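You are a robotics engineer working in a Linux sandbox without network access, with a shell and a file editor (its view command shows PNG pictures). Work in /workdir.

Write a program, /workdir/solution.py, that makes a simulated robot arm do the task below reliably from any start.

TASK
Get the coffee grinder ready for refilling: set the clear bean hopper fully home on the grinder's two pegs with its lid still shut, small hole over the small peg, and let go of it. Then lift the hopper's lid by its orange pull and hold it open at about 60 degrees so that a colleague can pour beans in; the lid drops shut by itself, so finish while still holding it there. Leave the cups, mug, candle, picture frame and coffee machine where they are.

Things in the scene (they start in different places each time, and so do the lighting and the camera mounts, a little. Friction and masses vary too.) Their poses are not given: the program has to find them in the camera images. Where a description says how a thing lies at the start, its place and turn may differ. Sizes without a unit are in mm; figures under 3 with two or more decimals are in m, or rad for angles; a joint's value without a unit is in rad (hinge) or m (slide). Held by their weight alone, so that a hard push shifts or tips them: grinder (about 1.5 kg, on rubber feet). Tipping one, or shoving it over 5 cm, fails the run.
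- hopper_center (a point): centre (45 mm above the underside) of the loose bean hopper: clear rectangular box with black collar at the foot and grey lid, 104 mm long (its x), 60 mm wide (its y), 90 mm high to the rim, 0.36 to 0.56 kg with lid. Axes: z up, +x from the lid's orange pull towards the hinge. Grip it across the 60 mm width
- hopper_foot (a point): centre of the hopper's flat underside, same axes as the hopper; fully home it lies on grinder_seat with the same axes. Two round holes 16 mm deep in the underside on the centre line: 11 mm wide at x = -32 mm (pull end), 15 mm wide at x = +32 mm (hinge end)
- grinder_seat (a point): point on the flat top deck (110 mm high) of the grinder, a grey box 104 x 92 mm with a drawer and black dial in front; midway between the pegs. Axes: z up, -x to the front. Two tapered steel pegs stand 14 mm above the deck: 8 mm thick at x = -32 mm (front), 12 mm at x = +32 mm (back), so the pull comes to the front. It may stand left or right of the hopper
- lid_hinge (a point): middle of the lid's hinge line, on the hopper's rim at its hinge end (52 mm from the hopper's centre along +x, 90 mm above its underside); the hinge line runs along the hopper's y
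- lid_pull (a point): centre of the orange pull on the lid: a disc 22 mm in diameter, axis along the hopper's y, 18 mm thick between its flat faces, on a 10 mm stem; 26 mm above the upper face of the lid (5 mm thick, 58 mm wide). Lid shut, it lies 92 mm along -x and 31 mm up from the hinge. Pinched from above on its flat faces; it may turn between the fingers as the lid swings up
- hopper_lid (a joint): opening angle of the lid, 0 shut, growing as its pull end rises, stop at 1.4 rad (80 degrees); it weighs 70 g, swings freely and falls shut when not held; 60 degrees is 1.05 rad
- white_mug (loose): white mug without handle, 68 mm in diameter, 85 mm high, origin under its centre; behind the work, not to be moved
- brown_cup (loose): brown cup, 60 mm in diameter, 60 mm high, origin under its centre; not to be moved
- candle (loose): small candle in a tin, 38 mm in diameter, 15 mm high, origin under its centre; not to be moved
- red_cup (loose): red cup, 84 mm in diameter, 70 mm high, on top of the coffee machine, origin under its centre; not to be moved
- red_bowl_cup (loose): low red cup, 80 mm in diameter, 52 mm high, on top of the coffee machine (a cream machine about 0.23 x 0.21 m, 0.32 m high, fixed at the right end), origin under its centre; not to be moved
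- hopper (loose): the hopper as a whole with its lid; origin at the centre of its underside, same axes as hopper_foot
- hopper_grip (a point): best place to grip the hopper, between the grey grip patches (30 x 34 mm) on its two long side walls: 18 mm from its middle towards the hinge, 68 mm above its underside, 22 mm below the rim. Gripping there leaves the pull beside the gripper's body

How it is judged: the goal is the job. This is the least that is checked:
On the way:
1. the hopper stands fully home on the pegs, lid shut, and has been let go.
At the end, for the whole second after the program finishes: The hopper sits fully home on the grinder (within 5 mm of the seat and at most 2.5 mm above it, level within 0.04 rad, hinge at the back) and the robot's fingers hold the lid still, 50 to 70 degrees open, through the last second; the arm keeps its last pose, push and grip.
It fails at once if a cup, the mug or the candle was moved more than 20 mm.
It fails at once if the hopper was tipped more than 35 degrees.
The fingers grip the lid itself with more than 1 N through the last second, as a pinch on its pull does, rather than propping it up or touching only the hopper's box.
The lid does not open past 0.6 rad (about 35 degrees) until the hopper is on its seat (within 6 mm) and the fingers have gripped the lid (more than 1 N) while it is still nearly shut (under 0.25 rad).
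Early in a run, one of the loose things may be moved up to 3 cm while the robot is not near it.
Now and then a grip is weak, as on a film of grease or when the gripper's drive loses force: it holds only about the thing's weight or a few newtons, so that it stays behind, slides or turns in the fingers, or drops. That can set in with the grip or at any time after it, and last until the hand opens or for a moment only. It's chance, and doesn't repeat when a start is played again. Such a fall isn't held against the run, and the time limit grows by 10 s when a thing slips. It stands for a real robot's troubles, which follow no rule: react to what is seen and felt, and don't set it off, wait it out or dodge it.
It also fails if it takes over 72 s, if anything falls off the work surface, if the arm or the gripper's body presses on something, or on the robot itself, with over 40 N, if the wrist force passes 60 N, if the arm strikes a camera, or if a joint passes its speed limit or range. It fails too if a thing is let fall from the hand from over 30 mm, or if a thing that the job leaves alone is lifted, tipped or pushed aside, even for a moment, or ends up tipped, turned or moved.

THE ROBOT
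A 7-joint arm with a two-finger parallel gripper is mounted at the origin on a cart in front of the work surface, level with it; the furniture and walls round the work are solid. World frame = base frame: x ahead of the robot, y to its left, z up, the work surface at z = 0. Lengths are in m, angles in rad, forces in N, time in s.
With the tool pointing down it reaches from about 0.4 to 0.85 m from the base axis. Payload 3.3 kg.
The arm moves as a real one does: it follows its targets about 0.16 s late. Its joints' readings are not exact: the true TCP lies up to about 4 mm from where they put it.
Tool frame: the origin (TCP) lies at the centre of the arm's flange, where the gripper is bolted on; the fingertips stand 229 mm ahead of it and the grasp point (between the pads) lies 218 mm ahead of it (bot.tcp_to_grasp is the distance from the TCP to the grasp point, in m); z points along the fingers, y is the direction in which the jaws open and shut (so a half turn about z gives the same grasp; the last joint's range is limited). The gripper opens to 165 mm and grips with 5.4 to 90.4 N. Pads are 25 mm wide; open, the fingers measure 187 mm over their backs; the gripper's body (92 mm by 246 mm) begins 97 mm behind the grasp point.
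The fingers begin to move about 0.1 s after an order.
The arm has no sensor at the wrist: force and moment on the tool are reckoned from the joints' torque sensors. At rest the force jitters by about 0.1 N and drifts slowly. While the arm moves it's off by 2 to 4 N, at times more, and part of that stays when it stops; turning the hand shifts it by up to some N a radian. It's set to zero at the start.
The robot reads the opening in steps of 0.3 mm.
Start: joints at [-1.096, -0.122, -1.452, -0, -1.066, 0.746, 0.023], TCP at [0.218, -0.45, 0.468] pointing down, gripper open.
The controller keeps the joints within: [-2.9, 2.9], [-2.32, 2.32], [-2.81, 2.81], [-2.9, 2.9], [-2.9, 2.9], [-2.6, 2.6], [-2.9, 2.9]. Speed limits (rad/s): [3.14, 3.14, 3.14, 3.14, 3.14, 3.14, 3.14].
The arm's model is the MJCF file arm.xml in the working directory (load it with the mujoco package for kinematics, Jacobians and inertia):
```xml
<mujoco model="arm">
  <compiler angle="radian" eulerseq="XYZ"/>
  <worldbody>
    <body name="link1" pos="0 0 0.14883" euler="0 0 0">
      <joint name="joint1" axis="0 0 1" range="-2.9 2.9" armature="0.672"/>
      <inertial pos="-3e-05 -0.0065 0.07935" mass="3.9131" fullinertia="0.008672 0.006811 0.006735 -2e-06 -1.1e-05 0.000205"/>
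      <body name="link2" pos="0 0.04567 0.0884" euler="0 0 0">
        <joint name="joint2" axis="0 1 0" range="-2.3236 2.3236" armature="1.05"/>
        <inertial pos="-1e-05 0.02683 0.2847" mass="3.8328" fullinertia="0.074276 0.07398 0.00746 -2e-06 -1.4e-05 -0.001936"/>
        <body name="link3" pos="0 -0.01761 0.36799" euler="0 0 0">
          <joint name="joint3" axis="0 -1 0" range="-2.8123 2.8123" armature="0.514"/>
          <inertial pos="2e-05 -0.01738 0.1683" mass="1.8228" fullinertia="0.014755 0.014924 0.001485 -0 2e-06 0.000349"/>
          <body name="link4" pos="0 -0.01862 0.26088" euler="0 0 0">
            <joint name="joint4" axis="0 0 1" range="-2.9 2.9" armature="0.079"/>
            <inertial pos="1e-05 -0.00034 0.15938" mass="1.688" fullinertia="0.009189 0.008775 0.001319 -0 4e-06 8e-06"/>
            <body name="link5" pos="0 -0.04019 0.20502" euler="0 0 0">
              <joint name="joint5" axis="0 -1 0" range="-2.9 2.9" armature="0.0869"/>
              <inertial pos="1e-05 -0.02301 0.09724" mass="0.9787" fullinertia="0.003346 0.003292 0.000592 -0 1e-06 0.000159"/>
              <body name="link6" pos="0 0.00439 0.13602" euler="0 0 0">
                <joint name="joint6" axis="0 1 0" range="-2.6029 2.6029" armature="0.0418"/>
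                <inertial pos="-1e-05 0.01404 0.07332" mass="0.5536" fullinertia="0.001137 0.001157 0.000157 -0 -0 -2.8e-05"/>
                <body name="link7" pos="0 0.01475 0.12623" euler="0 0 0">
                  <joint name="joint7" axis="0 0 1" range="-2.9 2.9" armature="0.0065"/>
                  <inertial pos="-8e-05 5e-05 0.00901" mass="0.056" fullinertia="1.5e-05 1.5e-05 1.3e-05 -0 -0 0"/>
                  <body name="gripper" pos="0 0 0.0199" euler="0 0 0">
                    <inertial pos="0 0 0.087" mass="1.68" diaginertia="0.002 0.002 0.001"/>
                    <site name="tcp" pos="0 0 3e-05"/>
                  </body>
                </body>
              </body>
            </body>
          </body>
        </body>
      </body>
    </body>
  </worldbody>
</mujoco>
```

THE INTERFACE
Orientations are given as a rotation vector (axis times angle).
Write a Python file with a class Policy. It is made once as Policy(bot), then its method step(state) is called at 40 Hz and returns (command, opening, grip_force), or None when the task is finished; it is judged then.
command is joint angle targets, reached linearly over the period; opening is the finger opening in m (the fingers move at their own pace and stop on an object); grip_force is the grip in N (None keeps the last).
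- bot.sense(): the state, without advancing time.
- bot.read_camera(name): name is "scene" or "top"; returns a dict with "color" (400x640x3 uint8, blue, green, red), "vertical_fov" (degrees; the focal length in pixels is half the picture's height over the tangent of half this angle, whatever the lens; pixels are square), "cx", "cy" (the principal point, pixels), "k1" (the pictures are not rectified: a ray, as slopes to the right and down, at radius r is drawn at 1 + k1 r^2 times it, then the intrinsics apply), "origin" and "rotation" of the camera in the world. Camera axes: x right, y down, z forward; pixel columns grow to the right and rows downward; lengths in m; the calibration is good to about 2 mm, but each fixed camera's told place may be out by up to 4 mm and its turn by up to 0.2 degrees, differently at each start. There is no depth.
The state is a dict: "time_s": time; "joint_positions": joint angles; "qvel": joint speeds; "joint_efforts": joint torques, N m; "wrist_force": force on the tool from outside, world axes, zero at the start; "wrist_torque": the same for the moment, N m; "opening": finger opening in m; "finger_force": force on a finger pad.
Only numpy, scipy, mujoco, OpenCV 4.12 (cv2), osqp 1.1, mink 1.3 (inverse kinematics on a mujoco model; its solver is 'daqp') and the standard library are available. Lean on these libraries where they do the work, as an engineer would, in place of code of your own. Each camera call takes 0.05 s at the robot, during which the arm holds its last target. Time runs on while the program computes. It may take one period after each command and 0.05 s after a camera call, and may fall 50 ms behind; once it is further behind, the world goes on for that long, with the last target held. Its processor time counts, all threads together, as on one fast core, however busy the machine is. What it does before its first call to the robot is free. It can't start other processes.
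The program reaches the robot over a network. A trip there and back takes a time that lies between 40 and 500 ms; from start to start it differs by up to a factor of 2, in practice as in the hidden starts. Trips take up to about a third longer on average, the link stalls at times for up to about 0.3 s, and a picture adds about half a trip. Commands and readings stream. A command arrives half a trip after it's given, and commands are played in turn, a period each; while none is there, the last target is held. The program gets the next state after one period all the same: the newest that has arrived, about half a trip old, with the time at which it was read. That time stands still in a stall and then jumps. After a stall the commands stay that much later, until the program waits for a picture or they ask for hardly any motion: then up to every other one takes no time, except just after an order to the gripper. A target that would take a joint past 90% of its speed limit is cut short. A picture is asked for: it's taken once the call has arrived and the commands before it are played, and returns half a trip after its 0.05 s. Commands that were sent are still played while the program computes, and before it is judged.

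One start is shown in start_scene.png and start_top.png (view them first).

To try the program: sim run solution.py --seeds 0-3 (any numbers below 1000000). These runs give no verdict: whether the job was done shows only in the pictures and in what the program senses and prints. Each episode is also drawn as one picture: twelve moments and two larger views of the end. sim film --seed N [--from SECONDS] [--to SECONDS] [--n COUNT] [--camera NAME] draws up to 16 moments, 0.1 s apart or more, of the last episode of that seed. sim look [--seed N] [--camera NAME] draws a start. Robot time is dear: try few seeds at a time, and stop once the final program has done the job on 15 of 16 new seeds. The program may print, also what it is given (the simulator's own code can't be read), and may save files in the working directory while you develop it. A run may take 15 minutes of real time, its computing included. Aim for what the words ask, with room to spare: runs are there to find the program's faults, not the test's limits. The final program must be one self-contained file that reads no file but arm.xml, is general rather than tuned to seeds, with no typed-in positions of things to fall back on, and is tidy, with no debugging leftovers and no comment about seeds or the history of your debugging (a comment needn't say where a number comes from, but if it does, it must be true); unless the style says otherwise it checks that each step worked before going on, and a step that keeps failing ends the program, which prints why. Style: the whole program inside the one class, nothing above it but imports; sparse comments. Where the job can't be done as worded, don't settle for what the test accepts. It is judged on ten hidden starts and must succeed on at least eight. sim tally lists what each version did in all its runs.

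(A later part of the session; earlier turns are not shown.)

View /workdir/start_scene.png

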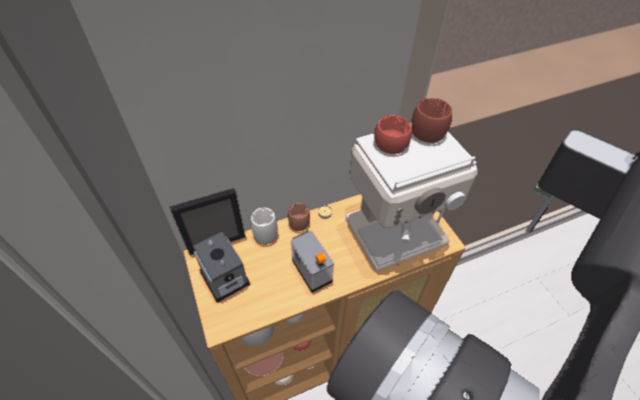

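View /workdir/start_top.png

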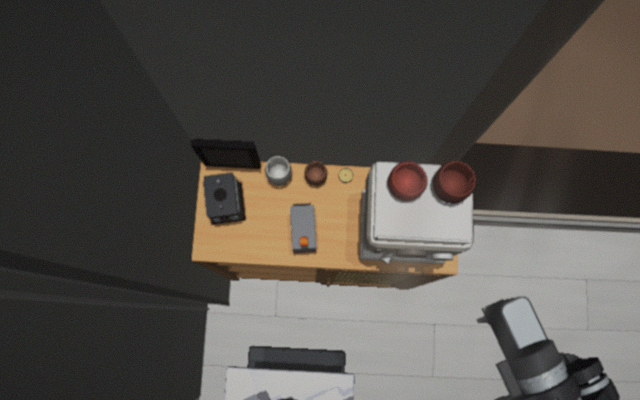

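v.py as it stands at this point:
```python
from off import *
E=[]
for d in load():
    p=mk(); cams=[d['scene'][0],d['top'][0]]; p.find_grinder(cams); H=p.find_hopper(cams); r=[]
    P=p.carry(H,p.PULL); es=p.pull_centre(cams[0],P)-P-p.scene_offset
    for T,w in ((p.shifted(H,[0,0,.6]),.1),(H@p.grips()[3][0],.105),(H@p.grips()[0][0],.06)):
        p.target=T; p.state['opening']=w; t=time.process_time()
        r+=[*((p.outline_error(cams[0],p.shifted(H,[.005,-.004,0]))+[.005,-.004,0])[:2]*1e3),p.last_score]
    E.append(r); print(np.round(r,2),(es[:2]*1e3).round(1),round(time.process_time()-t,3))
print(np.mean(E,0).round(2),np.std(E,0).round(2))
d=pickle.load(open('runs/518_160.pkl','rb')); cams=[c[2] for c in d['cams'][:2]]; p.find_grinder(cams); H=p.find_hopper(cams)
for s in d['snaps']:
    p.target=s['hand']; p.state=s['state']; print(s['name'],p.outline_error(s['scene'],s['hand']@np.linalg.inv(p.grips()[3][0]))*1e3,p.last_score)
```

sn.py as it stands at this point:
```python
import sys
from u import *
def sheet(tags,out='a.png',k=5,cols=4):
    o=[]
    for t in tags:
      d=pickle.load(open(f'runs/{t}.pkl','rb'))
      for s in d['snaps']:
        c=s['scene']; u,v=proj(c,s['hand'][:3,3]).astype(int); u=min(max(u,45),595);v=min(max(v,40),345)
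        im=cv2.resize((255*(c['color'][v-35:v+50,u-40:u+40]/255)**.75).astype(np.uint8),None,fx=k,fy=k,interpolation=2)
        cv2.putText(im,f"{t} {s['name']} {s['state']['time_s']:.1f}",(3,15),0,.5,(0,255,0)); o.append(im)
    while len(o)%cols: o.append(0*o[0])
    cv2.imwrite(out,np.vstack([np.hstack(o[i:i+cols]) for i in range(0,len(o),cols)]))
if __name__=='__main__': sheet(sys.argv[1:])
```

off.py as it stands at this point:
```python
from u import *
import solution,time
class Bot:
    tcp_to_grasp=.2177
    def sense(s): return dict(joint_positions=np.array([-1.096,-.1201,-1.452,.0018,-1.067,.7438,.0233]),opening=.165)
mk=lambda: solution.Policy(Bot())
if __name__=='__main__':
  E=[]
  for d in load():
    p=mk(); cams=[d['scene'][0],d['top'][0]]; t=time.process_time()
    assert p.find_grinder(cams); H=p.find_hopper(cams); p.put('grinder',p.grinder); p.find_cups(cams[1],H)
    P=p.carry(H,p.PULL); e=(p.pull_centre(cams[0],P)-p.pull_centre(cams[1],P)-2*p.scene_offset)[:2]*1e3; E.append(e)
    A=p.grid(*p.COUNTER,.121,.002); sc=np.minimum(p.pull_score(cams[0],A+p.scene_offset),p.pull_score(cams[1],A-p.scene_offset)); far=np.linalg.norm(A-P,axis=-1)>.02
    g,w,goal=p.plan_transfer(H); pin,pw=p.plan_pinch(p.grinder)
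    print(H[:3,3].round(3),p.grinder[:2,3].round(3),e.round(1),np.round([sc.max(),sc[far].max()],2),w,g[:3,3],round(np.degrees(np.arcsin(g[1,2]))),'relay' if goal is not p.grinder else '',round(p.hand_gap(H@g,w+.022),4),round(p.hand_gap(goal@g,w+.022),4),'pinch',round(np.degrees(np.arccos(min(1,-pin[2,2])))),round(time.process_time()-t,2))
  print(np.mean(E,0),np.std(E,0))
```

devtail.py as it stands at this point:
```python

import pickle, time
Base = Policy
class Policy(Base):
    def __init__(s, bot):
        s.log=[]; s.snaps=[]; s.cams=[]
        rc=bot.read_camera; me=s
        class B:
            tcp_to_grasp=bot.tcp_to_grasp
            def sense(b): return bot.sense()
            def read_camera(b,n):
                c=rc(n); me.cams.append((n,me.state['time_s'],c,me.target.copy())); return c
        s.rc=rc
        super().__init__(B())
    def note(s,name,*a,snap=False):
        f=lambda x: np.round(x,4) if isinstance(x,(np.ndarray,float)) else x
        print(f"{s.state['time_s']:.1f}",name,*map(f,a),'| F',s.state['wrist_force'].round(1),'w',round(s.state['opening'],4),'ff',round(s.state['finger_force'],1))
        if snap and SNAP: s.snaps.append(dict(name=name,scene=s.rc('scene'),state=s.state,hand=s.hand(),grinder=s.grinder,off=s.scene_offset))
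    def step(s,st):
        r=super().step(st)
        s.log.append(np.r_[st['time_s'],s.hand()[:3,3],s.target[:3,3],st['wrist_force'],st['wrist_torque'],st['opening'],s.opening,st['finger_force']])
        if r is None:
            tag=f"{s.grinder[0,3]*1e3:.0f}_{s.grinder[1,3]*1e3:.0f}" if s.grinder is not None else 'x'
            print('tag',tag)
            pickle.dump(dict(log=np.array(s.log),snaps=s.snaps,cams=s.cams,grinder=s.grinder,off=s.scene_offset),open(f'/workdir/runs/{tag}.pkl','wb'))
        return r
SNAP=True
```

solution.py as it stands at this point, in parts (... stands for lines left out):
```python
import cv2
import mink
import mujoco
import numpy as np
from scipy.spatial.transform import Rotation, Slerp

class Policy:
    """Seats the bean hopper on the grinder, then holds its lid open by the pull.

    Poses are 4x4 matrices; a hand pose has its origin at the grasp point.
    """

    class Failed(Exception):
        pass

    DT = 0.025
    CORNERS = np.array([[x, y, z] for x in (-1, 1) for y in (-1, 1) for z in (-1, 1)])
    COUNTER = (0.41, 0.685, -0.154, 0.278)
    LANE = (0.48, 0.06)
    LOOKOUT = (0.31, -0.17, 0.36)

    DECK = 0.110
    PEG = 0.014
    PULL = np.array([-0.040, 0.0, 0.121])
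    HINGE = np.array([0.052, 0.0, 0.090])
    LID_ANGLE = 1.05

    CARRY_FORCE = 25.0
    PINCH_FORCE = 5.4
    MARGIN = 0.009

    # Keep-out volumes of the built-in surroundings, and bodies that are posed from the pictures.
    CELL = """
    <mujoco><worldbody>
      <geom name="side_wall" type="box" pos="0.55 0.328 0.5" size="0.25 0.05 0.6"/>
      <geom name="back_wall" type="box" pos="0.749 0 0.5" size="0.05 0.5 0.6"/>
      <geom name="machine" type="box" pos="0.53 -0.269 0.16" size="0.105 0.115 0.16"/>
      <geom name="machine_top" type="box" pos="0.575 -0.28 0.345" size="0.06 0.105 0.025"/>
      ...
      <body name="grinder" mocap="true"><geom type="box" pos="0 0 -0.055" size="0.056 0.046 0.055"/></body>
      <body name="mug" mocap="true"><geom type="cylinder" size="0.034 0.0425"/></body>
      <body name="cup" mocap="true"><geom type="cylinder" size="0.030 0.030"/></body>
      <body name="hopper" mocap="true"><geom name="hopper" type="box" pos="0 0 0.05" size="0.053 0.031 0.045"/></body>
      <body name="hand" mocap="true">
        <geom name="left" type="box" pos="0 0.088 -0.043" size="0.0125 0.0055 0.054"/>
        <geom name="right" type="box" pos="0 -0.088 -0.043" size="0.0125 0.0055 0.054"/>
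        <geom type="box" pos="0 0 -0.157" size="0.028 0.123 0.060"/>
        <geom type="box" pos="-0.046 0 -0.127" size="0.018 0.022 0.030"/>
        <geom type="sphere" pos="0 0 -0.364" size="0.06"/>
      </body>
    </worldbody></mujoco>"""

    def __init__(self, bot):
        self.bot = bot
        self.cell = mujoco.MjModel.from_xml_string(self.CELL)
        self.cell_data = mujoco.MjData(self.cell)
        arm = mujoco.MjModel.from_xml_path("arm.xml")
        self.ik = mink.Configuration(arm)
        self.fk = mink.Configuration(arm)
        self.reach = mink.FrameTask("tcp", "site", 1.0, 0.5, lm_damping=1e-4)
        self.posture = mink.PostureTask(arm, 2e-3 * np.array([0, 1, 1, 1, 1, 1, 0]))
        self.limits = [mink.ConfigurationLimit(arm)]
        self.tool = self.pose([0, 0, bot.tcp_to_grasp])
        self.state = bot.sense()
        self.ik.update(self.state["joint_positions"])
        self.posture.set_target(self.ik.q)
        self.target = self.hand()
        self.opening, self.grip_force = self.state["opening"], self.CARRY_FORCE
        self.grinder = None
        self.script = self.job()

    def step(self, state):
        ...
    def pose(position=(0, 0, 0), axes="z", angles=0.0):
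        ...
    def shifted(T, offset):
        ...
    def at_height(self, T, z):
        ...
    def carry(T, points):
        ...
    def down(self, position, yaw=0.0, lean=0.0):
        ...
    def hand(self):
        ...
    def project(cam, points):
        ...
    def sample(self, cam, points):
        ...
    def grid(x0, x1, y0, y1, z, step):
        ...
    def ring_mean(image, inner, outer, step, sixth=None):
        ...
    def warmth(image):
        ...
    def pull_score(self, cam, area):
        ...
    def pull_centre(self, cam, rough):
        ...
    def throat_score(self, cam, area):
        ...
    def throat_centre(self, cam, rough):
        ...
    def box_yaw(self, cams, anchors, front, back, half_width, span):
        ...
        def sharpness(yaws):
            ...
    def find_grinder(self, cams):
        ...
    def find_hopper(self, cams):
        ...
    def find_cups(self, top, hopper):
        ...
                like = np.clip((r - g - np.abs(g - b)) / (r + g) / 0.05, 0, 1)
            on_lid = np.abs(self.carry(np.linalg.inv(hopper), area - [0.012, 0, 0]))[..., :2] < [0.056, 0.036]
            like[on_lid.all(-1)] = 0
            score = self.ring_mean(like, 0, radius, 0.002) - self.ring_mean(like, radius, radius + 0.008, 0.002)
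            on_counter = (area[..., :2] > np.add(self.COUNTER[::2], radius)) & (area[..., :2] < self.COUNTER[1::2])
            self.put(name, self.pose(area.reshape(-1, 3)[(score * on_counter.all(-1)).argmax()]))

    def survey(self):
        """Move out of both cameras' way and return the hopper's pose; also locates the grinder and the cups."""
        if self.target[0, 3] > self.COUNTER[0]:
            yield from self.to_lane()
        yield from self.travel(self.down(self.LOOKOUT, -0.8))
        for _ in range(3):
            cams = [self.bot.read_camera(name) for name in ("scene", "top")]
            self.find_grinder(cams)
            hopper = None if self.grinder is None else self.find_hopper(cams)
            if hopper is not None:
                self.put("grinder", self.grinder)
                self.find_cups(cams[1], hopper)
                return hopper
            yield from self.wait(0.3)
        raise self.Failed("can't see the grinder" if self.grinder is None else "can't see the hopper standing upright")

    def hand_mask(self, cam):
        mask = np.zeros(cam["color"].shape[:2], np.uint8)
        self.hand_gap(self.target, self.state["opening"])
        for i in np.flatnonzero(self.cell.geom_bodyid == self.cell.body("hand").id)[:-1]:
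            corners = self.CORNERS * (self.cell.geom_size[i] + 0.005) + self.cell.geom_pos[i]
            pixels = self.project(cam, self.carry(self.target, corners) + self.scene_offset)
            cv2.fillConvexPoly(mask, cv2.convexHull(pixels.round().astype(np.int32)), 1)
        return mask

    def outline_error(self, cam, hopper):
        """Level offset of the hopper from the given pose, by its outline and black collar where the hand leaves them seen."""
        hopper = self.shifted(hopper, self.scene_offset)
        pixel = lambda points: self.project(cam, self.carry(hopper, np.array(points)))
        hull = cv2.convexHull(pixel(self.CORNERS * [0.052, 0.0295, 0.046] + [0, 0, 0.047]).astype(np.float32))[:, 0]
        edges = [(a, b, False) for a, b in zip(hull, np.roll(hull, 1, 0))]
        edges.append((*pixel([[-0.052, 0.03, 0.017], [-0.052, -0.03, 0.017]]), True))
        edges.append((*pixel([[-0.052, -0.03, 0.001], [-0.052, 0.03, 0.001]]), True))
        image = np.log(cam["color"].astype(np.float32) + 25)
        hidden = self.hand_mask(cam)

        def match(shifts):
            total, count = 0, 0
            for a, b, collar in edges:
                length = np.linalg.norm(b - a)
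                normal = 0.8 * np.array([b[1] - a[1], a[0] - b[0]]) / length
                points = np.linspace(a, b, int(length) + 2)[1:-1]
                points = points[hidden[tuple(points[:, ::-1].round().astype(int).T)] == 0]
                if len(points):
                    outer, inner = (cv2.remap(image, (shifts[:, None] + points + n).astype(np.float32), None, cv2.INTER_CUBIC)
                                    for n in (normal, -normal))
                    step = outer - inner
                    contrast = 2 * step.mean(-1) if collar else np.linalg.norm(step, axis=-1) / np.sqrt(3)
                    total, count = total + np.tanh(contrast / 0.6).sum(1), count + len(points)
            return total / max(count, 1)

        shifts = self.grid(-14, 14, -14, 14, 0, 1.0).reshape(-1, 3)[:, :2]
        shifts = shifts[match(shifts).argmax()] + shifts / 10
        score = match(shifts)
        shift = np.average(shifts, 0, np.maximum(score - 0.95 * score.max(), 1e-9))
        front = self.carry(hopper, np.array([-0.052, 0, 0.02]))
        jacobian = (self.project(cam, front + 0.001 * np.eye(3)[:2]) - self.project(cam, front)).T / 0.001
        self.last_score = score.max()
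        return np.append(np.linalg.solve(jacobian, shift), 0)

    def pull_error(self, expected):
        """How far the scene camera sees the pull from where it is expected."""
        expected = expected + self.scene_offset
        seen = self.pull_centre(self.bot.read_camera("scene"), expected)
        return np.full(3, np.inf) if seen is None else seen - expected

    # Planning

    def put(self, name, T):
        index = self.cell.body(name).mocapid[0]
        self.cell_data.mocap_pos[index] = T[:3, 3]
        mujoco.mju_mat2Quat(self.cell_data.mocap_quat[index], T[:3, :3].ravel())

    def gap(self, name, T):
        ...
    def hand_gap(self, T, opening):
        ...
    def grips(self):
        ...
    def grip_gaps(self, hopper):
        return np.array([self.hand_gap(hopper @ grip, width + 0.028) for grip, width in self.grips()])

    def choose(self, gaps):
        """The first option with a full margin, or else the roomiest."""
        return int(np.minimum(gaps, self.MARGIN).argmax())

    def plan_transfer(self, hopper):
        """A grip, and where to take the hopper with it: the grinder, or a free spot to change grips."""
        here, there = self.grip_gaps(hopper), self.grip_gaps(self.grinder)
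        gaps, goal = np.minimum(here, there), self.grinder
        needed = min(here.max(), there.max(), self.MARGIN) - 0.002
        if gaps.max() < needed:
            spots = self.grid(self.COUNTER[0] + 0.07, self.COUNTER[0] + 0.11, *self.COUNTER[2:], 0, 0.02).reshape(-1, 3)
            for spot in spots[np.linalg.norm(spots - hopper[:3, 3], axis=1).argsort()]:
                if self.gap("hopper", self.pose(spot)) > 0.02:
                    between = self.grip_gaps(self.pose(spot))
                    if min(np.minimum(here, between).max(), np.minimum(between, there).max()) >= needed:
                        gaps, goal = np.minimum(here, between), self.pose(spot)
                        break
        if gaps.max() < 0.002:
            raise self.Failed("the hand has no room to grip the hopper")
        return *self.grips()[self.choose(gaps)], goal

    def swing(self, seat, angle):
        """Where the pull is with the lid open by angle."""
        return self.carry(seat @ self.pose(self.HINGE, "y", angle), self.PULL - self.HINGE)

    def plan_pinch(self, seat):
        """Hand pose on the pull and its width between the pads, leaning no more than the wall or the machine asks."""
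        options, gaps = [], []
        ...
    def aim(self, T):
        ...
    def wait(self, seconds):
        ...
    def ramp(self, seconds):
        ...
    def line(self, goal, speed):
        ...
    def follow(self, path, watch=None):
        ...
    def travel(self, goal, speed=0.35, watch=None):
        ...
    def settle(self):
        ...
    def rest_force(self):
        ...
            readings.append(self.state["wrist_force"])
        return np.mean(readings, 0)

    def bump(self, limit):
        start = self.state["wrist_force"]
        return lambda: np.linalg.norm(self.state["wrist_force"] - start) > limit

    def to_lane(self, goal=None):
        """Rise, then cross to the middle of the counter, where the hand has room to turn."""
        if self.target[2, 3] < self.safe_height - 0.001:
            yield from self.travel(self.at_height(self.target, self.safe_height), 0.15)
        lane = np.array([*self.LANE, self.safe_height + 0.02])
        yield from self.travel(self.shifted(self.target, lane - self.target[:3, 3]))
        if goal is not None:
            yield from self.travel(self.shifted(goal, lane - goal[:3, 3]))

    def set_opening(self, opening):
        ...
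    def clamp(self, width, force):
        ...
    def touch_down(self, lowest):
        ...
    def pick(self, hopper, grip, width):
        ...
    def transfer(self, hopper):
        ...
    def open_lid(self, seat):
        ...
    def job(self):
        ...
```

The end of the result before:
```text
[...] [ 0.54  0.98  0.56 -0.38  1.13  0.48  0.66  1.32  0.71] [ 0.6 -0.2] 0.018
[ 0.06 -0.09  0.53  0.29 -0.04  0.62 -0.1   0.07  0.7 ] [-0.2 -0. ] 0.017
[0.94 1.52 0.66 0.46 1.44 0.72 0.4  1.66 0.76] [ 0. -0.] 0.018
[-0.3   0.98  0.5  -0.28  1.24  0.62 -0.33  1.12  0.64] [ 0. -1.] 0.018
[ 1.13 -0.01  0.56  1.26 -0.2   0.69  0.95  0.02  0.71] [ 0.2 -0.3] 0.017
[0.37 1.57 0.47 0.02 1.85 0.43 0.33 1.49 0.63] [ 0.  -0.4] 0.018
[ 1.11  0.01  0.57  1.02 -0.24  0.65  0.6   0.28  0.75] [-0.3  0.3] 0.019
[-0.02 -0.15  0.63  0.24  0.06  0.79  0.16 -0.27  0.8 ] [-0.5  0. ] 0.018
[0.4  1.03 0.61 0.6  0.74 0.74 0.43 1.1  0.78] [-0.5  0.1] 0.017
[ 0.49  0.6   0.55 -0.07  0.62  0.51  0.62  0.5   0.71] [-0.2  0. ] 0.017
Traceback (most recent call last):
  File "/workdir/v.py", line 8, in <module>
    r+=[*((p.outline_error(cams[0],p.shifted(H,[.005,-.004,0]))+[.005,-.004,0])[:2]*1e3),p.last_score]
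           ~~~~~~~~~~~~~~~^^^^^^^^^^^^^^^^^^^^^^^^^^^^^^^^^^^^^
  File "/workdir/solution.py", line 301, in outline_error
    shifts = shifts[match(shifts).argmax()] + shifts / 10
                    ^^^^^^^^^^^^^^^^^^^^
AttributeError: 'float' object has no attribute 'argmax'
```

```bash
cd /workdir; sed -i 's/total, count = 0, 0/total, count = np.zeros(len(shifts)), 0/' solution.py; sed -i 's/\[0,0,.6\]/[0,-.5,.3]/' v.py; python v.py | tail -17
```

```text
[ 0.49  0.6   0.55 -0.07  0.62  0.51  0.62  0.5   0.71] [-0.2  0. ] 0.018
[ 0.62  0.38  0.55 52.83 15.43  0.    0.58  0.44  0.72] [-0.3  0.1] 0.017
[ 0.65  0.08  0.6   0.19 -0.31  0.67  0.78 -0.13  0.76] [ 0.1 -0.5] 0.017
[0.85 0.94 0.59 0.74 0.57 0.6  1.15 1.   0.76] [ 0.3 -0.4] 0.018
[ 0.99 -0.16  0.5   1.87 -1.64  0.37  0.83  0.46  0.65] [-0.   0.2] 0.019
[ 0.42  1.21  0.57  0.44  0.66  0.66 -0.01  0.98  0.73] [-0.1 -0.6] 0.017
[0.11 0.32 0.54 0.14 0.1  0.6  0.21 0.4  0.7 ] [ 0.1 -0.5] 0.018
[ 0.58  0.33  0.49 53.27 13.25  0.    0.47  0.4   0.66] [-0.2 -0.2] 0.017
[1.47 0.67 0.55 1.44 0.19 0.91 1.13 0.39 0.75] [-0.3  0.8] 0.017
[-0.26  0.55  0.59 -0.38  0.39  0.68 -0.31  0.51  0.74] [-0.6 -0.1] 0.017
[ 0.82 -1.04  0.64  0.26 -0.98  0.71  0.87 -1.    0.8 ] [-0.5  0.2] 0.018
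[ 1.05  0.44  0.55 51.67 13.66  0.    1.26  0.23  0.72] [ 0.3 -0.5] 0.019
[0.55 0.49 0.56 6.25 1.84 0.58 0.45 0.56 0.72] [ 0.59  0.59  0.04 16.4   4.41  0.24  0.57  0.58  0.05]
picked [-5.56068594 11.43535426  0.        ] 0.6572114944561323
lifted [-4.99694032 11.4245696   0.        ] 0.6290356039281186
above [2.00922391 9.45873264 0.        ] 0.5324654223654917
contact [2.0608473  9.53055384 0.        ] 0.5154684305135263
```

```bash
cd /workdir; python - <<'E'
s=open('solution.py').read()
s=s.replace('''<geom type="box" pos="0 0 -0.157" size="0.028 0.123 0.060"/>
        <geom type="box" pos="-0.046 0 -0.127" size="0.018 0.022 0.030"/>
        <geom type="sphere"''','''<geom name="housing" type="box" pos="0 0 -0.164" size="0.028 0.123 0.053"/>
        <geom name="slides" type="box" pos="0 0 -0.104" size="0.028 0.123 0.007"/>
        <geom name="camera" type="box" pos="-0.046 0 -0.127" size="0.018 0.022 0.030"/>
        <geom name="wrist" type="sphere"''')
s=s.replace('''        for i in np.flatnonzero(self.cell.geom_bodyid == self.cell.body("hand").id)[:-1]:
            corners = self.CORNERS * (self.cell.geom_size[i] + 0.005) + self.cell.geom_pos[i]
            pixels = self.project(cam, self.carry(self.target, corners) + self.scene_offset)
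''','''        for part in map(self.cell.geom, ("left", "right", "housing", "camera")):
            corners = self.CORNERS * (part.size + 0.004) + part.pos
            pixels = self.project(cam, self.carry(self.target, corners) + self.scene_offset - self.arm_offset)
''')
s=s.replace('''            return total / max(count, 1)
''','''            return total / max(count, 30)
''')
s=s.replace('''        score = match(shifts)
        shift = np''','''        score = match(shifts)
        self.last_score = score.max()
        if score.max() < 0.3:
            return None
        shift = np''').replace('''        self.last_score = score.max()
        return np.append''','''        return np.append''')
s=s.replace("        self.grinder = None\n","        self.grinder = None\n        self.scene_offset = np.zeros(3)\n        self.arm_offset = np.zeros(3)\n")
s=s.replace("CARRY_FORCE = 25.0","CARRY_FORCE = 35.0")
a=s.index("    def survey"); b=s.index("    def hand_mask")
s=s[:a]+s[b:]
a=s.index("    def pull_error"); b=s.index("    # Planning")
s=s[:a]+'''    def pull_error(self, cam, expected):
        expected = expected + self.scene_offset
        seen = self.pull_centre(cam, expected)
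        return np.full(3, np.inf) if seen is None else seen - expected

    def grinder_moved(self, cam):
        expected = self.grinder[:3, 3] + self.scene_offset
        area = expected + self.grid(-0.07, 0.07, -0.07, 0.07, 0, 0.002)
        score = self.throat_score(cam, area) * (np.linalg.norm(area - expected, axis=-1) < 0.04)
        return score.max() > 0.3 and np.linalg.norm(area.reshape(-1, 3)[score.argmax()] - expected) > 0.005

'''+s[b:]
a=s.index("    def plan_transfer"); b=s.index("    def swing")
s=s[:a]+'''    def plan_transfer(self, hopper):
        """A grip, and where to take the hopper with it: the grinder, or a free spot to change grips."""
        here, there = self.grip_gaps(hopper), self.grip_gaps(self.grinder)
        gaps, goal = np.minimum(here, there), self.grinder
        needed = min(here.max(), there.max(), self.MARGIN) - 0.002
        if gaps.max() < needed or hopper[2, 3] > 0:
            front, _, right, left = self.COUNTER
            spots = self.grid(front + 0.07, front + 0.11, right, left, 0, 0.02).reshape(-1, 3)
            for spot in map(self.pose, spots[np.linalg.norm(spots - hopper[:3, 3], axis=1).argsort()]):
                if self.gap("hopper", spot) > 0.025:
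                    between = self.grip_gaps(spot)
                    if min(np.minimum(here, between).max(), np.minimum(between, there).max()) >= needed:
                        gaps, goal = np.minimum(here, between), spot
                        break
        if gaps.max() < 0.002:
            raise self.Failed("the hand has no room to grip the hopper")
        return *self.grips()[self.choose(gaps)], goal

'''+s[b:]
s=s.replace("width + 0.028) for","width + self.SPARE) for").replace("    MARGIN = 0.009\n","    MARGIN = 0.009\n    SPARE = 0.022\n")
s=s.replace('''    class Failed(Exception):
        pass
''','''    class Failed(Exception):
        """The job can't go on."""

    class Retry(Exception):
        """A step went wrong and the hand is empty again."""
''')
a=s.index("    def to_lane")
s=s[:a]+'''    def via_lane(self, goal):
        """Go by the middle of the counter, the one place where the hand has room to turn."""
        lane = np.array([*self.LANE, 0.30])
        if self.target[0, 3] > self.COUNTER[0]:
            if self.target[2, 3] < 0.27:
                yield from self.travel(self.at_height(self.target, 0.27), 0.2)
            yield from self.travel(self.shifted(self.target, lane - self.target[:3, 3]))
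        if goal[0, 3] > self.COUNTER[0]:
            yield from self.travel(self.shifted(goal, lane - goal[:3, 3]))
            if goal[2, 3] < 0.27:
                yield from self.travel(self.at_height(goal, 0.27))
        yield from self.travel(goal, 0.25)

    def look(self):
        yield from self.settle()
        return self.bot.read_camera("scene")

    def release(self, opening):
        self.opening = opening
        for _ in range(60):
            yield
            if self.state["opening"] > opening - 0.002:
                return
        raise self.Failed("the fingers don't open")

    def clamp(self, width, force):
        """Close slowly, feel which finger touches first, centre the hand on the thing and grip it."""
        jaws = self.target[:3, 1]
        base = yield from self.rest_force()
        while self.state["finger_force"] < 0.1 and self.opening > width - 0.006:
            self.opening -= 0.014 * self.DT
            yield
        touched = self.state["opening"]
        yield from self.wait(0.05)
        push = (self.state["wrist_force"] - base) @ jaws
        self.note("touch", touched, push)
        if touched > width + 0.002:
            self.opening = touched + 0.001
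            shift = np.sign(push) * (touched - width) / 2 * jaws
            self.arm_offset = self.arm_offset + shift
            yield from self.travel(self.shifted(self.target, shift), 0.05)
            yield from self.settle()
        # Aiming only just inside the width keeps the fingers from snapping shut on the pull if the hopper slides out.
        self.opening, self.grip_force = width - 0.005, force
        for _ in range(40):
            yield
            if self.state["finger_force"] > 0.8 * force:
                break
        yield from self.wait(0.1)
        return self.firm() and abs(self.state["opening"] - width) < 0.004

    def firm(self):
        return self.state["finger_force"] > 0.5 * self.grip_force

    def empty(self):
        return self.state["finger_force"] < 0.2

    def touch_down(self, lowest, speed):
        """Lower the hand until its load rests on something; returns the hand's height there."""
        base = yield from self.rest_force()
        for _ in range(400):
            height = self.hand()[2, 3]
            force = self.state["wrist_force"] - base
            if force[2] > 8 or np.linalg.norm(force[:2]) > 10 or height < lowest or self.empty():
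                break
            # The target never runs far ahead of the arm, which bounds the push when the link stalls.
            if height - self.target[2, 3] < 0.3 * speed:
                self.aim(self.shifted(self.target, [0, 0, -speed * self.DT]))
            yield
        self.aim(self.at_height(self.target, height))
        return height

    # The job

    def survey(self):
        """Move out of both cameras' way and return the hopper's pose; also locates the grinder and the cups."""
        yield from self.via_lane(self.down(self.LOOKOUT, -0.8))
        for _ in range(3):
            cams = [self.bot.read_camera(name) for name in ("scene", "top")]
            self.find_grinder(cams)
            hopper = None if self.grinder is None else self.find_hopper(cams)
            if hopper is not None:
                self.put("grinder", self.grinder)
                self.find_cups(cams[1], hopper)
                return hopper
            yield from self.wait(0.3)
        raise self.Failed("can't see the grinder" if self.grinder is None else "can't see the hopper standing upright")

    def pick(self, hopper, grip, width):
        goal = self.shifted(hopper @ grip, self.arm_offset)
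        self.opening = width + self.SPARE
        yield from self.via_lane(self.at_height(goal, hopper[2, 3] + 0.16))
        for height in (0.16, 0.118):
            if height < 0.16:
                yield from self.travel(self.at_height(goal, hopper[2, 3] + height), 0.1)
            cam = yield from self.look()
            error = self.outline_error(cam, hopper)
            self.note("hover", error, self.last_score)
            if hopper[2, 3] == 0 and (error is None or np.linalg.norm(error) > 0.004):
                raise self.Retry("the hopper has moved")
            if hopper[2, 3] == 0 and self.grinder_moved(cam):
                raise self.Retry("the grinder has moved")
        if not (yield from self.travel(goal, 0.03, self.bump(7))):
            raise self.Retry("the hand met something on its way to the hopper")
        if not (yield from self.clamp(width, self.CARRY_FORCE)):
            yield from self.release(width + self.SPARE)
            raise self.Retry("no firm grip on the hopper")

    def held_error(self, grip):
        """Where the camera sees the carried hopper, against where the hand should have it; None if it has slipped."""
        cam = yield from self.look()
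        error = self.outline_error(cam, self.shifted(self.target @ np.linalg.inv(grip), -self.arm_offset))
        self.note("held", error, self.last_score)
        if error is None:
            error = np.zeros(3)
        return None if self.empty() or np.linalg.norm(error) > 0.006 else error

    def set_down(self, place, width):
        """Stand the hopper at place, allowing for it to hang low in the fingers, and let go."""
        if self.target[2, 3] > place[2, 3] + 0.035:
            if np.linalg.norm((place - self.target)[:2, 3]) > 0.005:
                yield from self.travel(self.at_height(place, self.target[2, 3]), 0.2, self.empty)
            if not self.empty():
                yield from self.travel(self.shifted(place, [0, 0, 0.035]), 0.2, self.empty)
        yield from self.touch_down(place[2, 3] - 0.006, 0.016)
        yield from self.release(width + self.SPARE)

    def insert(self, place, error):
        """Lower the hopper over the pegs, trying around the place if it lands on their tips."""
        ring = [0.003 * np.array([np.cos(a), np.sin(a), 0]) for a in np.pi / 3 * np.array([0, 3, 1, 4, 2, 5])]
        for offset in [np.zeros(3)] + ring:
            yield from self.travel(self.at_height(self.shifted(place, offset - error), self.target[2, 3]), 0.05)
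            height = yield from self.touch_down(place[2, 3] - 0.004, 0.011)
            self.note("contact", height - place[2, 3], snap=True)
            if height - place[2, 3] < 0.009 or self.empty():
                return True
            yield from self.travel(self.shifted(self.target, [0, 0, 0.003]), 0.05)
        return False

    def transfer(self, hopper):
        """Carry the hopper one leg; True if that left it on the pegs."""
        grip, width, goal = self.plan_transfer(hopper)
        self.note("plan", hopper[:3, 3], self.grinder[:3, 3], grip[:3, 3], grip[:3, 2], width, goal[:3, 3])
        yield from self.pick(hopper, grip, width)
        self.note("picked", self.arm_offset, snap=True)
        origin, place = self.target, self.shifted(goal @ grip, self.arm_offset)
        over_grinder = goal is self.grinder or hopper[2, 3] > 0
        height = grip[2, 3] + (self.DECK + self.PEG + 0.016 if over_grinder else 0.015)
        lifted = yield from self.travel(self.at_height(origin, height), 0.12, lambda: not self.firm())
        if lifted and goal is not self.grinder:
            yield from self.travel(self.at_height(place, height), 0.15, self.empty)
            yield from self.set_down(place, width)
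            return False
        trouble = "the hopper slipped in the fingers"
        if lifted and (yield from self.held_error(grip)) is not None and self.firm():
            yield from self.travel(self.at_height(place, height), 0.18, self.empty)
            error = yield from self.held_error(grip)
            if error is not None:
                if (yield from self.insert(place, error)):
                    yield from self.settle()
                    yield from self.release(width + self.SPARE)
                    return True
                trouble = "the hopper doesn't go over the pegs"
            if not self.empty():
                yield from self.travel(self.shifted(self.at_height(self.target, height), [0, 0, 0.02]), 0.1, self.empty)
        if self.empty():
            yield from self.release(width + self.SPARE)
            raise self.Retry("the hopper left the fingers")
        yield from self.set_down(origin, width)
        raise self.Retry(trouble)

    def open_lid(self):
        pinch, width = self.plan_pinch(self.grinder)
        hover = self.shifted(pinch, self.arm_offset + [0, 0, 0.04])
        yield from self.via_lane(hover)
        self.opening = width + 0.018
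        cam = yield from self.look()
        error = self.pull_error(cam, self.swing(self.grinder, 0))
        self.note("hover", pinch[:3, 2], error, snap=True)
        if np.linalg.norm(error) > 0.005:
            raise self.Retry("the hopper isn't home on the pegs")
        yield from self.travel(self.shifted(pinch, self.arm_offset + error), 0.03, self.bump(7))
        ok = yield from self.clamp(width, self.PINCH_FORCE)
        self.note("pinched", ok, self.arm_offset, width, snap=True)
        start = self.shifted(self.target, -self.swing(self.grinder, 0))
        for k in range(3):
            yield from self.follow([self.shifted(start, self.swing(self.grinder, a)) for a in self.LID_ANGLE * (k + self.ramp(1.2)) / 3])
            cam = yield from self.look()
            self.note("open", self.pull_error(cam, self.swing(self.grinder, self.LID_ANGLE * (k + 1) / 3)), snap=True)

    def home(self, hopper):
        return np.linalg.norm((hopper - self.grinder)[:3, 3]) < 0.005

    def job(self):
        for _ in range(5):
            hopper = yield from self.survey()
            try:
                if self.home(hopper) or (yield from self.transfer(hopper)):
                    yield from self.open_lid()
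                    return
                trouble = "the hopper keeps needing another grip"
            except self.Retry as why:
                trouble = why
                print("Trying again:", why)
        raise self.Failed(trouble)
'''
open('solution.py','w').write(s)
E
cat solution.py devtail.py > dev.py; sim run dev.py --seeds 0; python sn.py 518_160
```

View /workdir/a.png

```text
seed 0: stopped at 82.00 s: out of time (82.0 s, 0.47 s of it while the program computed)
  peaks (forces smoothed over 0.04 s; joint_speed as a share of its limit): {'wrist_N': 16.86, 'joint_speed': 0.69}
  printed:
    1.5 plan [0.5029 0.0266 0.    ] [0.5178 0.1595 0.11  ] [0.018 0.    0.068] [ 0.  0. -1.] 0.06 [0.5   0.026 0.   ] | F [-2.3  1.2 -0.3] w 0.1652 ff 0.0
    5.0 hover [0.008  0.0143 0.    ] 0.5341 | F [-6.3 -2.4 -0.7] w 0.0822 ff 0.0
    6.2 hover [0.008  0.0144 0.    ] 0.5522 | F [-5.3 -1.  -1.8] w 0.0822 ff 0.0
    Trying again: the hand met something on its way to the hopper
    10.4 plan [0.5123 0.0397 0.    ] [0.5179 0.1596 0.11  ] [0.008 0.    0.068] [ 0.  0. -1.] 0.06 [0.5   0.046 0.   ] | F [-3.4  0.4 -0.1] w 0.0822 ff 0.0
    13.9 hover [-0.0012  0.0016  0.    ] 0.5565 | F [-7.4 -1.6 -0.2] w 0.0822 ff 0.0
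    15.0 hover [-0.0011  0.0016  0.    ] 0.6013 | F [-5.2 -2.3 -0.8] w 0.0822 ff 0.0
    19.0 touch 0.0632 -0.1473 | F [-5.8 -3.  -0.9] w 0.0626 ff 0.0
    20.7 picked [ 0.0003 -0.0016  0.    ] | F [-5.3  0.5 -0.1] w 0.0598 ff 35.0
    30.9 plan [0.5013 0.0419 0.    ] [0.5179 0.1596 0.11  ] [0.008 0.    0.068] [ 0.  0. -1.] 0.06 [0.5   0.046 0.   ] | F [-3.2 -0.7 -0.5] w 0.0822 ff 0.0
    34.5 hover [-0.0003  0.0007  0.    ] 0.5434 | F [-5.1 -2.4 -0.1] w 0.0822 ff 0.0
    35.6 hover [-0.0003  0.0012  0.    ] 0.5601 | F [-5.4 -2.7 -0.9] w 0.0822 ff 0.0
    39.3 touch 0.0676 -0.1917 | F [-4.6 -3.1  0.5] w 0.0667 ff 0.0
    41.0 picked [ 0.0004 -0.0054  0.    ] | F [-5.5  1.6  1.6] w 0.0598 ff 35.0
    50.5 plan [0.5011 0.0379 0.    ] [0.5179 0.1595 0.11  ] [0.008 0.    0.068] [ 0.  0. -1.] 0.06 [0.5   0.046 0.   ] | F [-3.4 -0.5 -0.7] w 0.0822 ff 0.0
    54.0 hover [-0.0005  0.0008  0.    ] 0.5455 | F [-5.9 -2.1 -0.6] w 0.0822 ff 0.0
    55.2 hover [-0.0005  0.001   0.    ] 0.5617 | F [-5.8 -0.7 -1.9] w 0.0822 ff 0.0
    58.3 touch 0.0747 0.3798 | F [-5.5 -0.4  0.9] w 0.0741 ff 0.0
    60.2 picked [0.0003 0.002  0.    ] | F [-4.7 -0.4 -1.4] w 0.0598 ff 34.9
    70.1 plan [0.5002 0.0457 0.    ] [0.518  0.1595 0.11  ] [-0.0005  0.      0.066 ] [ 0. -0. -1.] 0.105 [0.5   0.046 0.   ] | F [-2.1  0.8 -1.7] w 0.0822 ff 0.0
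    73.5 hover [-0.0005  0.001   0.    ] 0.6206 | F [ 0.8 -0.2 -1.1] w 0.1271 ff 0.0
    74.7 hover [-0.0006  0.0011  0.    ] 0.6322 | F [ 0.3 -0.3  1. ] w 0.1271 ff 0.0
    78.7 touch 0.1082 0.0427 | F [-1.   0.9 -1.5] w 0.1076 ff 0.3
    80.1 picked [ 0.0019  0.002  -0.    ] | F [-0.3 -0.3 -0.2] w 0.1054 ff 35.0
seed 0 drawn, picture: /workdir/pics/film_32_0.png
1 run
```

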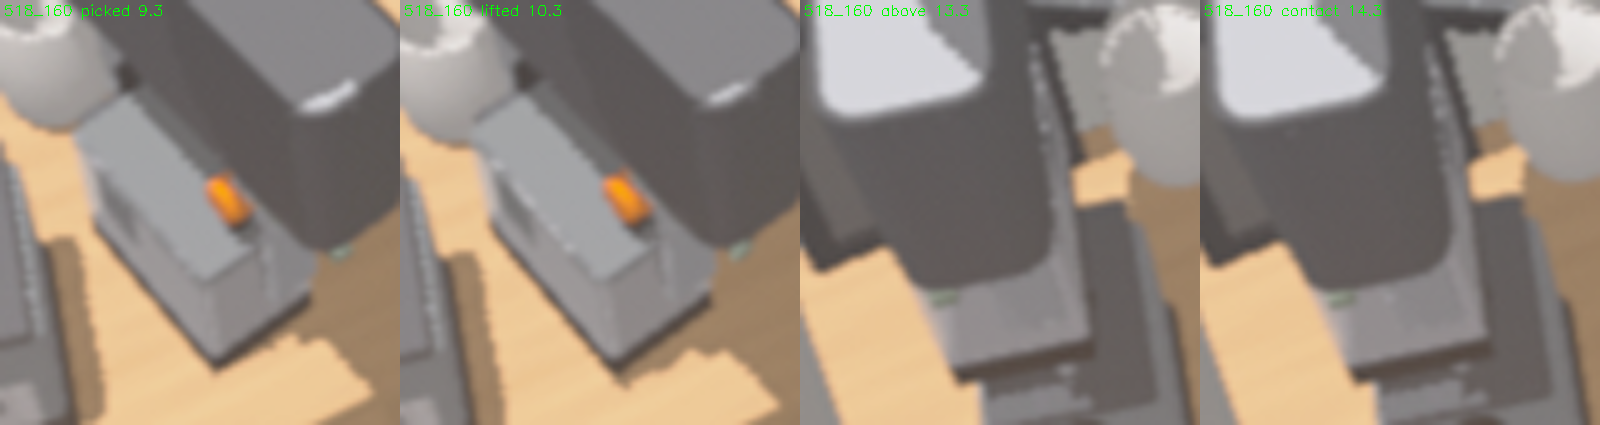

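```bash
cd /workdir; python - <<'E'
s=open('solution.py').read()
s=s.replace("or hopper[2, 3] > 0:","or self.raised(hopper):").replace("if hopper[2, 3] == 0 and","if not self.raised(hopper) and").replace("or hopper[2, 3] > 0\n","or self.raised(hopper)\n")
s=s.replace("    def home(self","    def raised(self, hopper):\n        return hopper[2, 3] > self.DECK / 2\n\n    def home(self")
a=s.index("        base = yield from self.rest_force()\n        while self.state[\"finger_force\"] < 0.1"); b=s.index("            self.opening = touched + 0.001")
s=s[:a]+'''        yield from self.settle()
        forces, push = [self.state["wrist_force"] @ jaws], 0.0
        while abs(push) < 0.6 and self.state["finger_force"] < 2 and self.opening > width - 0.008:
            self.opening -= 0.014 * self.DT
            yield
            forces.append(self.state["wrist_force"] @ jaws)
            if self.state["finger_force"] > 0.1:
                push = np.mean(forces[-2:]) - np.median(forces[-20:])
        touched = self.state["opening"] + 0.001
        self.note("touch", touched, push)
        if abs(push) >= 0.6 and touched > width + 0.002:
'''+s[b:]
s=s.replace("self.opening = touched + 0.001","self.opening = touched")
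s=s.replace('''            if self.target[2, 3] < 0.27:
                yield from self.travel(self.at_height(self.target, 0.27), 0.2)''','''            if self.target[2, 3] < 0.29:
                yield from self.travel(self.at_height(self.target, 0.29), 0.25)''')
s=s.replace('''            if goal[2, 3] < 0.27:
                yield from self.travel(self.at_height(goal, 0.27))
''','').replace("(0.31, -0.17, 0.36)","(0.31, -0.17, 0.38)")
open('solution.py','w').write(s)
t=open('devtail.py').read()
t=t.replace("if r is None:","if r is None or (st['time_s']>70 and len(s.log)%80==0):")
open('devtail.py','w').write(t)
E
cat > kin.py <<'E'
import numpy as np, solution, sys
from off import Bot
class K(solution.Policy):
    last_score=1
    def note(s,*a,**k): s.stage=a[0]
    def survey(s):
        yield from s.via_lane(s.down(s.LOOKOUT,-.8))
        s.grinder=s.G; s.put('grinder',s.G); s.put('mug',s.pose(s.mug)); s.put('cup',s.pose([.64,-.03,.03])); s.n+=1
        return s.H
    def look(s):
        yield
    def outline_error(s,*a): return np.zeros(3)
    def pull_error(s,*a): return np.zeros(3)
    def grinder_moved(s,c): return False
    def firm(s): return True
    def empty(s): return False
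    def clamp(s,w,f):
        s.opening=w; s.g=np.linalg.inv(s.H)@s.target; s.w=getattr(s,'w',[])+[w]
        yield from s.wait(1.5)
        return True
    def touch_down(s,lo,v):
        yield from s.travel(s.at_height(s.target,lo+.004),v); s.H=s.target@np.linalg.inv(s.g); s.H[2,3]=0 if s.H[2,3]<.05 else .11
        return lo+.004
    def pull_held(s,*a): return True
rng=np.random.default_rng(int(sys.argv[1])); 
for i in range(int(sys.argv[2])):
    p=K(Bot()); p.n=0; p.stage='start'; p.mug=[.642+rng.uniform(-.008,.008),.06+rng.uniform(-.012,.012),.0425]
    while True:
        ys=[rng.uniform(.1,.21),rng.uniform(-.075,.055)]; rng.shuffle(ys)
        p.H=p.pose([rng.uniform(.475,.57),ys[0],0],'z',rng.uniform(-.47,.47)); p.G=p.pose([rng.uniform(.48,.555),min(ys[1],.2),.11],'z',rng.uniform(-.26,.26))
        p.put('grinder',p.G); p.put('mug',p.pose(p.mug)); p.put('cup',p.pose([.64,-.03,.03]))
        if p.gap('hopper',p.H)>.012: break
    H0=p.H; q=p.ik.q; worst=(1,''); v=0; t=0; err=0; qs=[]
    while True:
        r=p.step(dict(joint_positions=q,qvel=0*q,opening=p.opening,wrist_force=np.zeros(3),finger_force=9,time_s=t))
        if r is None: break
        v=max(v,np.abs(r[0]-q).max()*40); q=r[0]; t+=.025; qs.append(q)
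        p.state['joint_positions']=q; err=max(err,np.abs(p.hand()-p.target)[:3,3].max())
        if p.grinder is not None and len(qs)%3==0: worst=min(worst,(round(p.hand_gap(p.target,p.opening),4),p.stage))
    print(i,H0[:2,3].round(3),round(np.degrees(np.arcsin(H0[1,0]))),p.G[:2,3].round(3),round(np.degrees(np.arcsin(p.G[1,0]))),np.round(getattr(p,'w',[]),3),worst,'v',round(v,2),'t',round(t,1),'err',round(err,5),np.abs(qs).max(0).round(1))
E
python kin.py 0 50
```

```text
0 [0.475 0.031] 19 [0.483 0.2  ] 7 [0.105 0.026] (0.0, 'contact') v 2.2 t 25.0 err 0.0 [1.1 0.4 1.8 0.5 1.3 0.9 1.9]
1 [0.478 0.16 ] -20 [ 0.53  -0.036] 4 [0.105 0.019] (0.0, 'contact') v 2.4 t 25.2 err 0.0 [1.1 0.4 1.9 0.2 1.3 0.9 2.1]
2 [0.504 0.115] -1 [0.547 0.019] 13 [0.105 0.018] (0.0, 'contact') v 2.31 t 24.2 err 0.0 [1.1 0.4 1.7 0.  1.3 0.9 1.8]
3 [0.507 0.135] -6 [0.547 0.002] -8 [0.06  0.018] (0.0, 'contact') v 1.06 t 23.0 err 0.0 [1.1 0.4 1.7 0.  1.3 0.9 0.4]
4 [0.497 0.15 ] -24 [0.51  0.029] -9 [0.105 0.018] (0.0, 'hover') v 2.63 t 24.3 err 0.0 [1.1 0.4 1.7 0.  1.3 0.9 2.3]
5 [0.543 0.02 ] 23 [0.489 0.146] 7 [0.06 0.02] (0.0, 'contact') v 0.95 t 23.4 err 0.0 [1.1 0.4 1.7 0.1 1.3 0.9 0.4]
6 [ 0.497 -0.013] 16 [0.549 0.19 ] -7 [0.105 0.025] (0.0, 'contact') v 2.1 t 25.3 err 0.0 [1.1 0.4 1.7 0.4 1.3 0.9 2. ]
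7 [0.533 0.202] -25 [ 0.534 -0.07 ] -14 [0.105 0.105 0.022] (0.0, 'contact') v 2.39 t 37.9 err 0.0 [1.1 0.4 1.7 0.2 1.3 0.9 2.3]
8 [ 0.498 -0.002] 21 [0.497 0.2  ] -11 [0.105 0.027] (0.0, 'contact') v 2.35 t 25.3 err 0.0 [1.1 0.4 1.8 0.6 1.3 0.9 2.2]
9 [0.528 0.161] -11 [0.511 0.03 ] 9 [0.105 0.018] (0.0, 'held') v 2.61 t 24.3 err 0.0 [1.1 0.4 1.6 0.  1.3 0.9 2.1]
10 [0.556 0.141] -19 [ 0.51  -0.003] 12 [0.06  0.018] (0.0, 'held') v 1.28 t 23.2 err 0.0 [1.1 0.4 1.6 0.  1.3 0.9 0.6]
11 [0.476 0.033] -7 [0.486 0.146] 5 [0.105 0.02 ] (0.0, 'contact') v 2.5 t 24.3 err 0.0 [1.1 0.4 1.8 0.1 1.3 0.9 1.8]
12 [ 0.481 -0.059] -6 [0.512 0.2  ] 0 [0.105 0.026] (0.0, 'contact') v 2.47 t 25.7 err 0.0 [1.1 0.4 1.8 0.5 1.3 0.9 2. ]
13 [0.557 0.134] 21 [ 0.518 -0.04 ] -5 [0.06  0.105 0.019] (0.0, 'held') v 2.29 t 37.0 err 0.0 [1.1 0.4 1.7 0.  1.3 0.9 1.8]
14 [ 0.488 -0.043] 9 [0.534 0.195] -10 [0.105 0.026] (0.0, 'contact') v 2.25 t 25.6 err 0.0 [1.1 0.4 1.8 0.5 1.3 0.9 2.1]
15 [0.525 0.162] 1 [0.487 0.   ] 14 [0.105 0.018] (0.0198, 'hover') v 2.25 t 24.6 err 0.0 [1.1 0.4 1.6 0.  1.3 0.9 1.9]
16 [0.531 0.185] -10 [0.494 0.052] 5 [0.105 0.018] (0.0, 'held') v 2.56 t 24.3 err 0.0 [1.1 0.4 1.6 0.  1.3 0.9 2.1]
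17 [0.522 0.166] 13 [0.493 0.05 ] -3 [0.105 0.018] (0.0, 'hover') v 1.92 t 24.1 err 0.0 [1.1 0.4 1.6 0.  1.3 0.9 1.8]
18 [ 0.482 -0.058] 20 [0.528 0.2  ] 0 [0.105 0.027] (0.0, 'contact') v 2.29 t 25.7 err 0.0 [1.1 0.4 1.8 0.6 1.3 0.9 2. ]
19 [0.519 0.017] 0 [0.539 0.135] -12 [0.06  0.019] (0.0, 'contact') v 1.06 t 23.1 err 0.0 [1.1 0.4 1.7 0.  1.3 0.9 0.5]
20 [0.492 0.189] 25 [ 0.54  -0.011] -1 [0.105 0.018] (0.0, 'contact') v 1.81 t 25.0 err 0.0 [1.1 0.4 1.7 0.  1.3 0.9 1.7]
21 [0.481 0.044] 18 [0.509 0.172] -5 [0.105 0.024] (0.0, 'contact') v 2.07 t 24.6 err 0.0 [1.1 0.4 1.8 0.3 1.3 0.9 2. ]
22 [ 0.483 -0.02 ] 11 [0.539 0.153] 9 [0.105 0.022] (0.0, 'contact') v 1.97 t 24.8 err 0.0 [1.1 0.4 1.8 0.2 1.3 0.9 1.7]
23 [ 0.515 -0.028] 2 [0.488 0.125] -3 [0.105 0.022] (0.0, 'hover') v 2.23 t 24.6 err 0.0 [1.1 0.4 1.7 0.2 1.3 0.9 1.9]
24 [0.553 0.194] 26 [ 0.543 -0.057] -2 [0.105 0.022] (0.0, 'contact') v 1.68 t 25.0 err 0.0 [1.1 0.4 1.5 0.2 1.3 0.9 1.8]
25 [0.484 0.025] -6 [0.486 0.132] -1 [0.06  0.018] (0.0, 'contact') v 1.06 t 22.8 err 0.0 [1.1 0.4 1.8 0.  1.3 0.9 0.3]
Giving up: the hand has no room to grip the hopper
26 [0.564 0.164] 10 [ 0.542 -0.059] 12 [] (1, '') v 0.77 t 1.6 err 0.0 [1.1 0.4 1.5 0.  1.3 0.9 0.3]
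27 [0.526 0.178] 17 [ 0.555 -0.001] -4 [0.105 0.018] (0.0, 'contact') v 1.81 t 24.9 err 0.0 [1.1 0.4 1.6 0.  1.3 0.9 1.8]
28 [0.531 0.183] -20 [ 0.534 -0.018] -7 [0.105 0.018] (0.0, 'contact') v 2.63 t 25.0 err 0.0 [1.1 0.4 1.6 0.  1.3 0.9 2.3]
29 [0.483 0.162] 11 [ 0.505 -0.012] -10 [0.105 0.018] (0.0241, 'hover') v 1.99 t 24.7 err 0.0 [1.1 0.4 1.7 0.  1.3 0.9 1.9]
30 [0.496 0.197] 3 [0.481 0.028] 6 [0.105 0.018] (0.0, 'held') v 2.2 t 24.6 err 0.0 [1.1 0.4 1.7 0.  1.3 0.9 1.9]
31 [0.498 0.167] 4 [ 0.51  -0.065] 15 [0.105 0.022] (0.0, 'contact') v 2.18 t 25.4 err 0.0 [1.1 0.4 1.7 0.2 1.3 0.9 1.8]
32 [0.505 0.165] 12 [0.548 0.016] -5 [0.105 0.018] (0.0, 'contact') v 1.96 t 24.6 err 0.0 [1.1 0.4 1.7 0.  1.3 0.9 1.8]
33 [ 0.499 -0.013] -23 [0.481 0.164] 2 [0.105 0.022] (0.0, 'contact') v 2.6 t 25.0 err 0.0 [1.1 0.4 1.8 0.2 1.3 0.9 2.1]
34 [0.497 0.112] 13 [ 0.528 -0.016] 7 [0.06  0.018] (0.0, 'contact') v 1.04 t 23.1 err 0.0 [1.1 0.4 1.7 0.  1.3 0.9 0.3]
35 [0.479 0.157] -16 [ 0.551 -0.02 ] -10 [0.105 0.018] (0.0, 'contact') v 2.64 t 25.0 err 0.0 [1.1 0.4 1.8 0.  1.3 0.9 2.2]
36 [ 0.484 -0.049] -27 [0.504 0.144] 15 [0.105 0.022] (0.0, 'held') v 2.59 t 25.0 err 0.0 [1.1 0.4 1.8 0.2 1.3 0.9 2.2]
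37 [0.491 0.125] 4 [0.52  0.026] 5 [0.105 0.018] (0.0, 'picked') v 2.17 t 24.0 err 0.0 [1.1 0.4 1.7 0.  1.3 0.9 1.8]
38 [0.541 0.169] 5 [ 0.535 -0.021] 1 [0.105 0.018] (0.0, 'contact') v 2.16 t 24.3 err 0.0 [1.1 0.4 1.6 0.  1.3 0.9 1.8]
39 [0.541 0.125] -16 [0.553 0.015] 5 [0.105 0.018] (0.0, 'contact') v 2.4 t 24.3 err 0.0 [1.1 0.4 1.7 0.2 1.3 0.9 2. ]
40 [0.49  0.154] 11 [ 0.543 -0.013] 5 [0.105 0.018] (0.0, 'contact') v 1.97 t 24.8 err 0.0 [1.1 0.4 1.7 0.  1.3 0.9 1.7]
41 [0.496 0.156] -23 [0.521 0.031] -9 [0.105 0.018] (0.0, 'held') v 2.6 t 24.3 err 0.0 [1.1 0.4 1.7 0.  1.3 0.9 2.3]
42 [ 0.501 -0.023] -7 [0.523 0.19 ] 1 [0.105 0.025] (0.0, 'contact') v 2.5 t 25.3 err 0.0 [1.1 0.4 1.8 0.4 1.3 0.9 1.9]
43 [0.512 0.174] 7 [ 0.524 -0.002] -5 [0.105 0.018] (0.0, 'picked') v 2.1 t 24.7 err 0.0 [1.1 0.4 1.7 0.  1.3 0.9 1.8]
44 [0.529 0.167] 26 [0.512 0.004] 10 [0.105 0.018] (0.0, 'held') v 1.81 t 24.6 err 0.0 [1.1 0.4 1.6 0.  1.3 0.9 1.5]
45 [0.476 0.204] -1 [ 0.494 -0.041] 14 [0.105 0.019] (0.0, 'contact') v 2.19 t 25.4 err 0.0 [1.1 0.4 1.8 0.1 1.3 0.9 1.9]
46 [ 0.537 -0.008] -14 [0.55  0.166] -2 [0.105 0.022] (0.0, 'contact') v 2.37 t 24.4 err 0.0 [1.1 0.4 1.7 0.2 1.3 0.9 1.8]
47 [0.53 0.12] -19 [ 0.481 -0.037] -2 [0.105 0.019] (0.0, 'held') v 2.49 t 24.9 err 0.0 [1.1 0.4 1.7 0.1 1.3 0.9 2.1]
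48 [0.516 0.117] 1 [ 0.495 -0.049] 8 [0.105 0.02 ] (0.0, 'contact') v 2.27 t 24.9 err 0.0 [1.1 0.4 1.7 0.1 1.3 0.9 1.8]
49 [0.489 0.002] -12 [0.535 0.156] 2 [0.105 0.021] (0.0, 'contact') v 2.62 t 24.7 err 0.0 [1.1 0.4 1.8 0.2 1.3 0.9 1.9]
```

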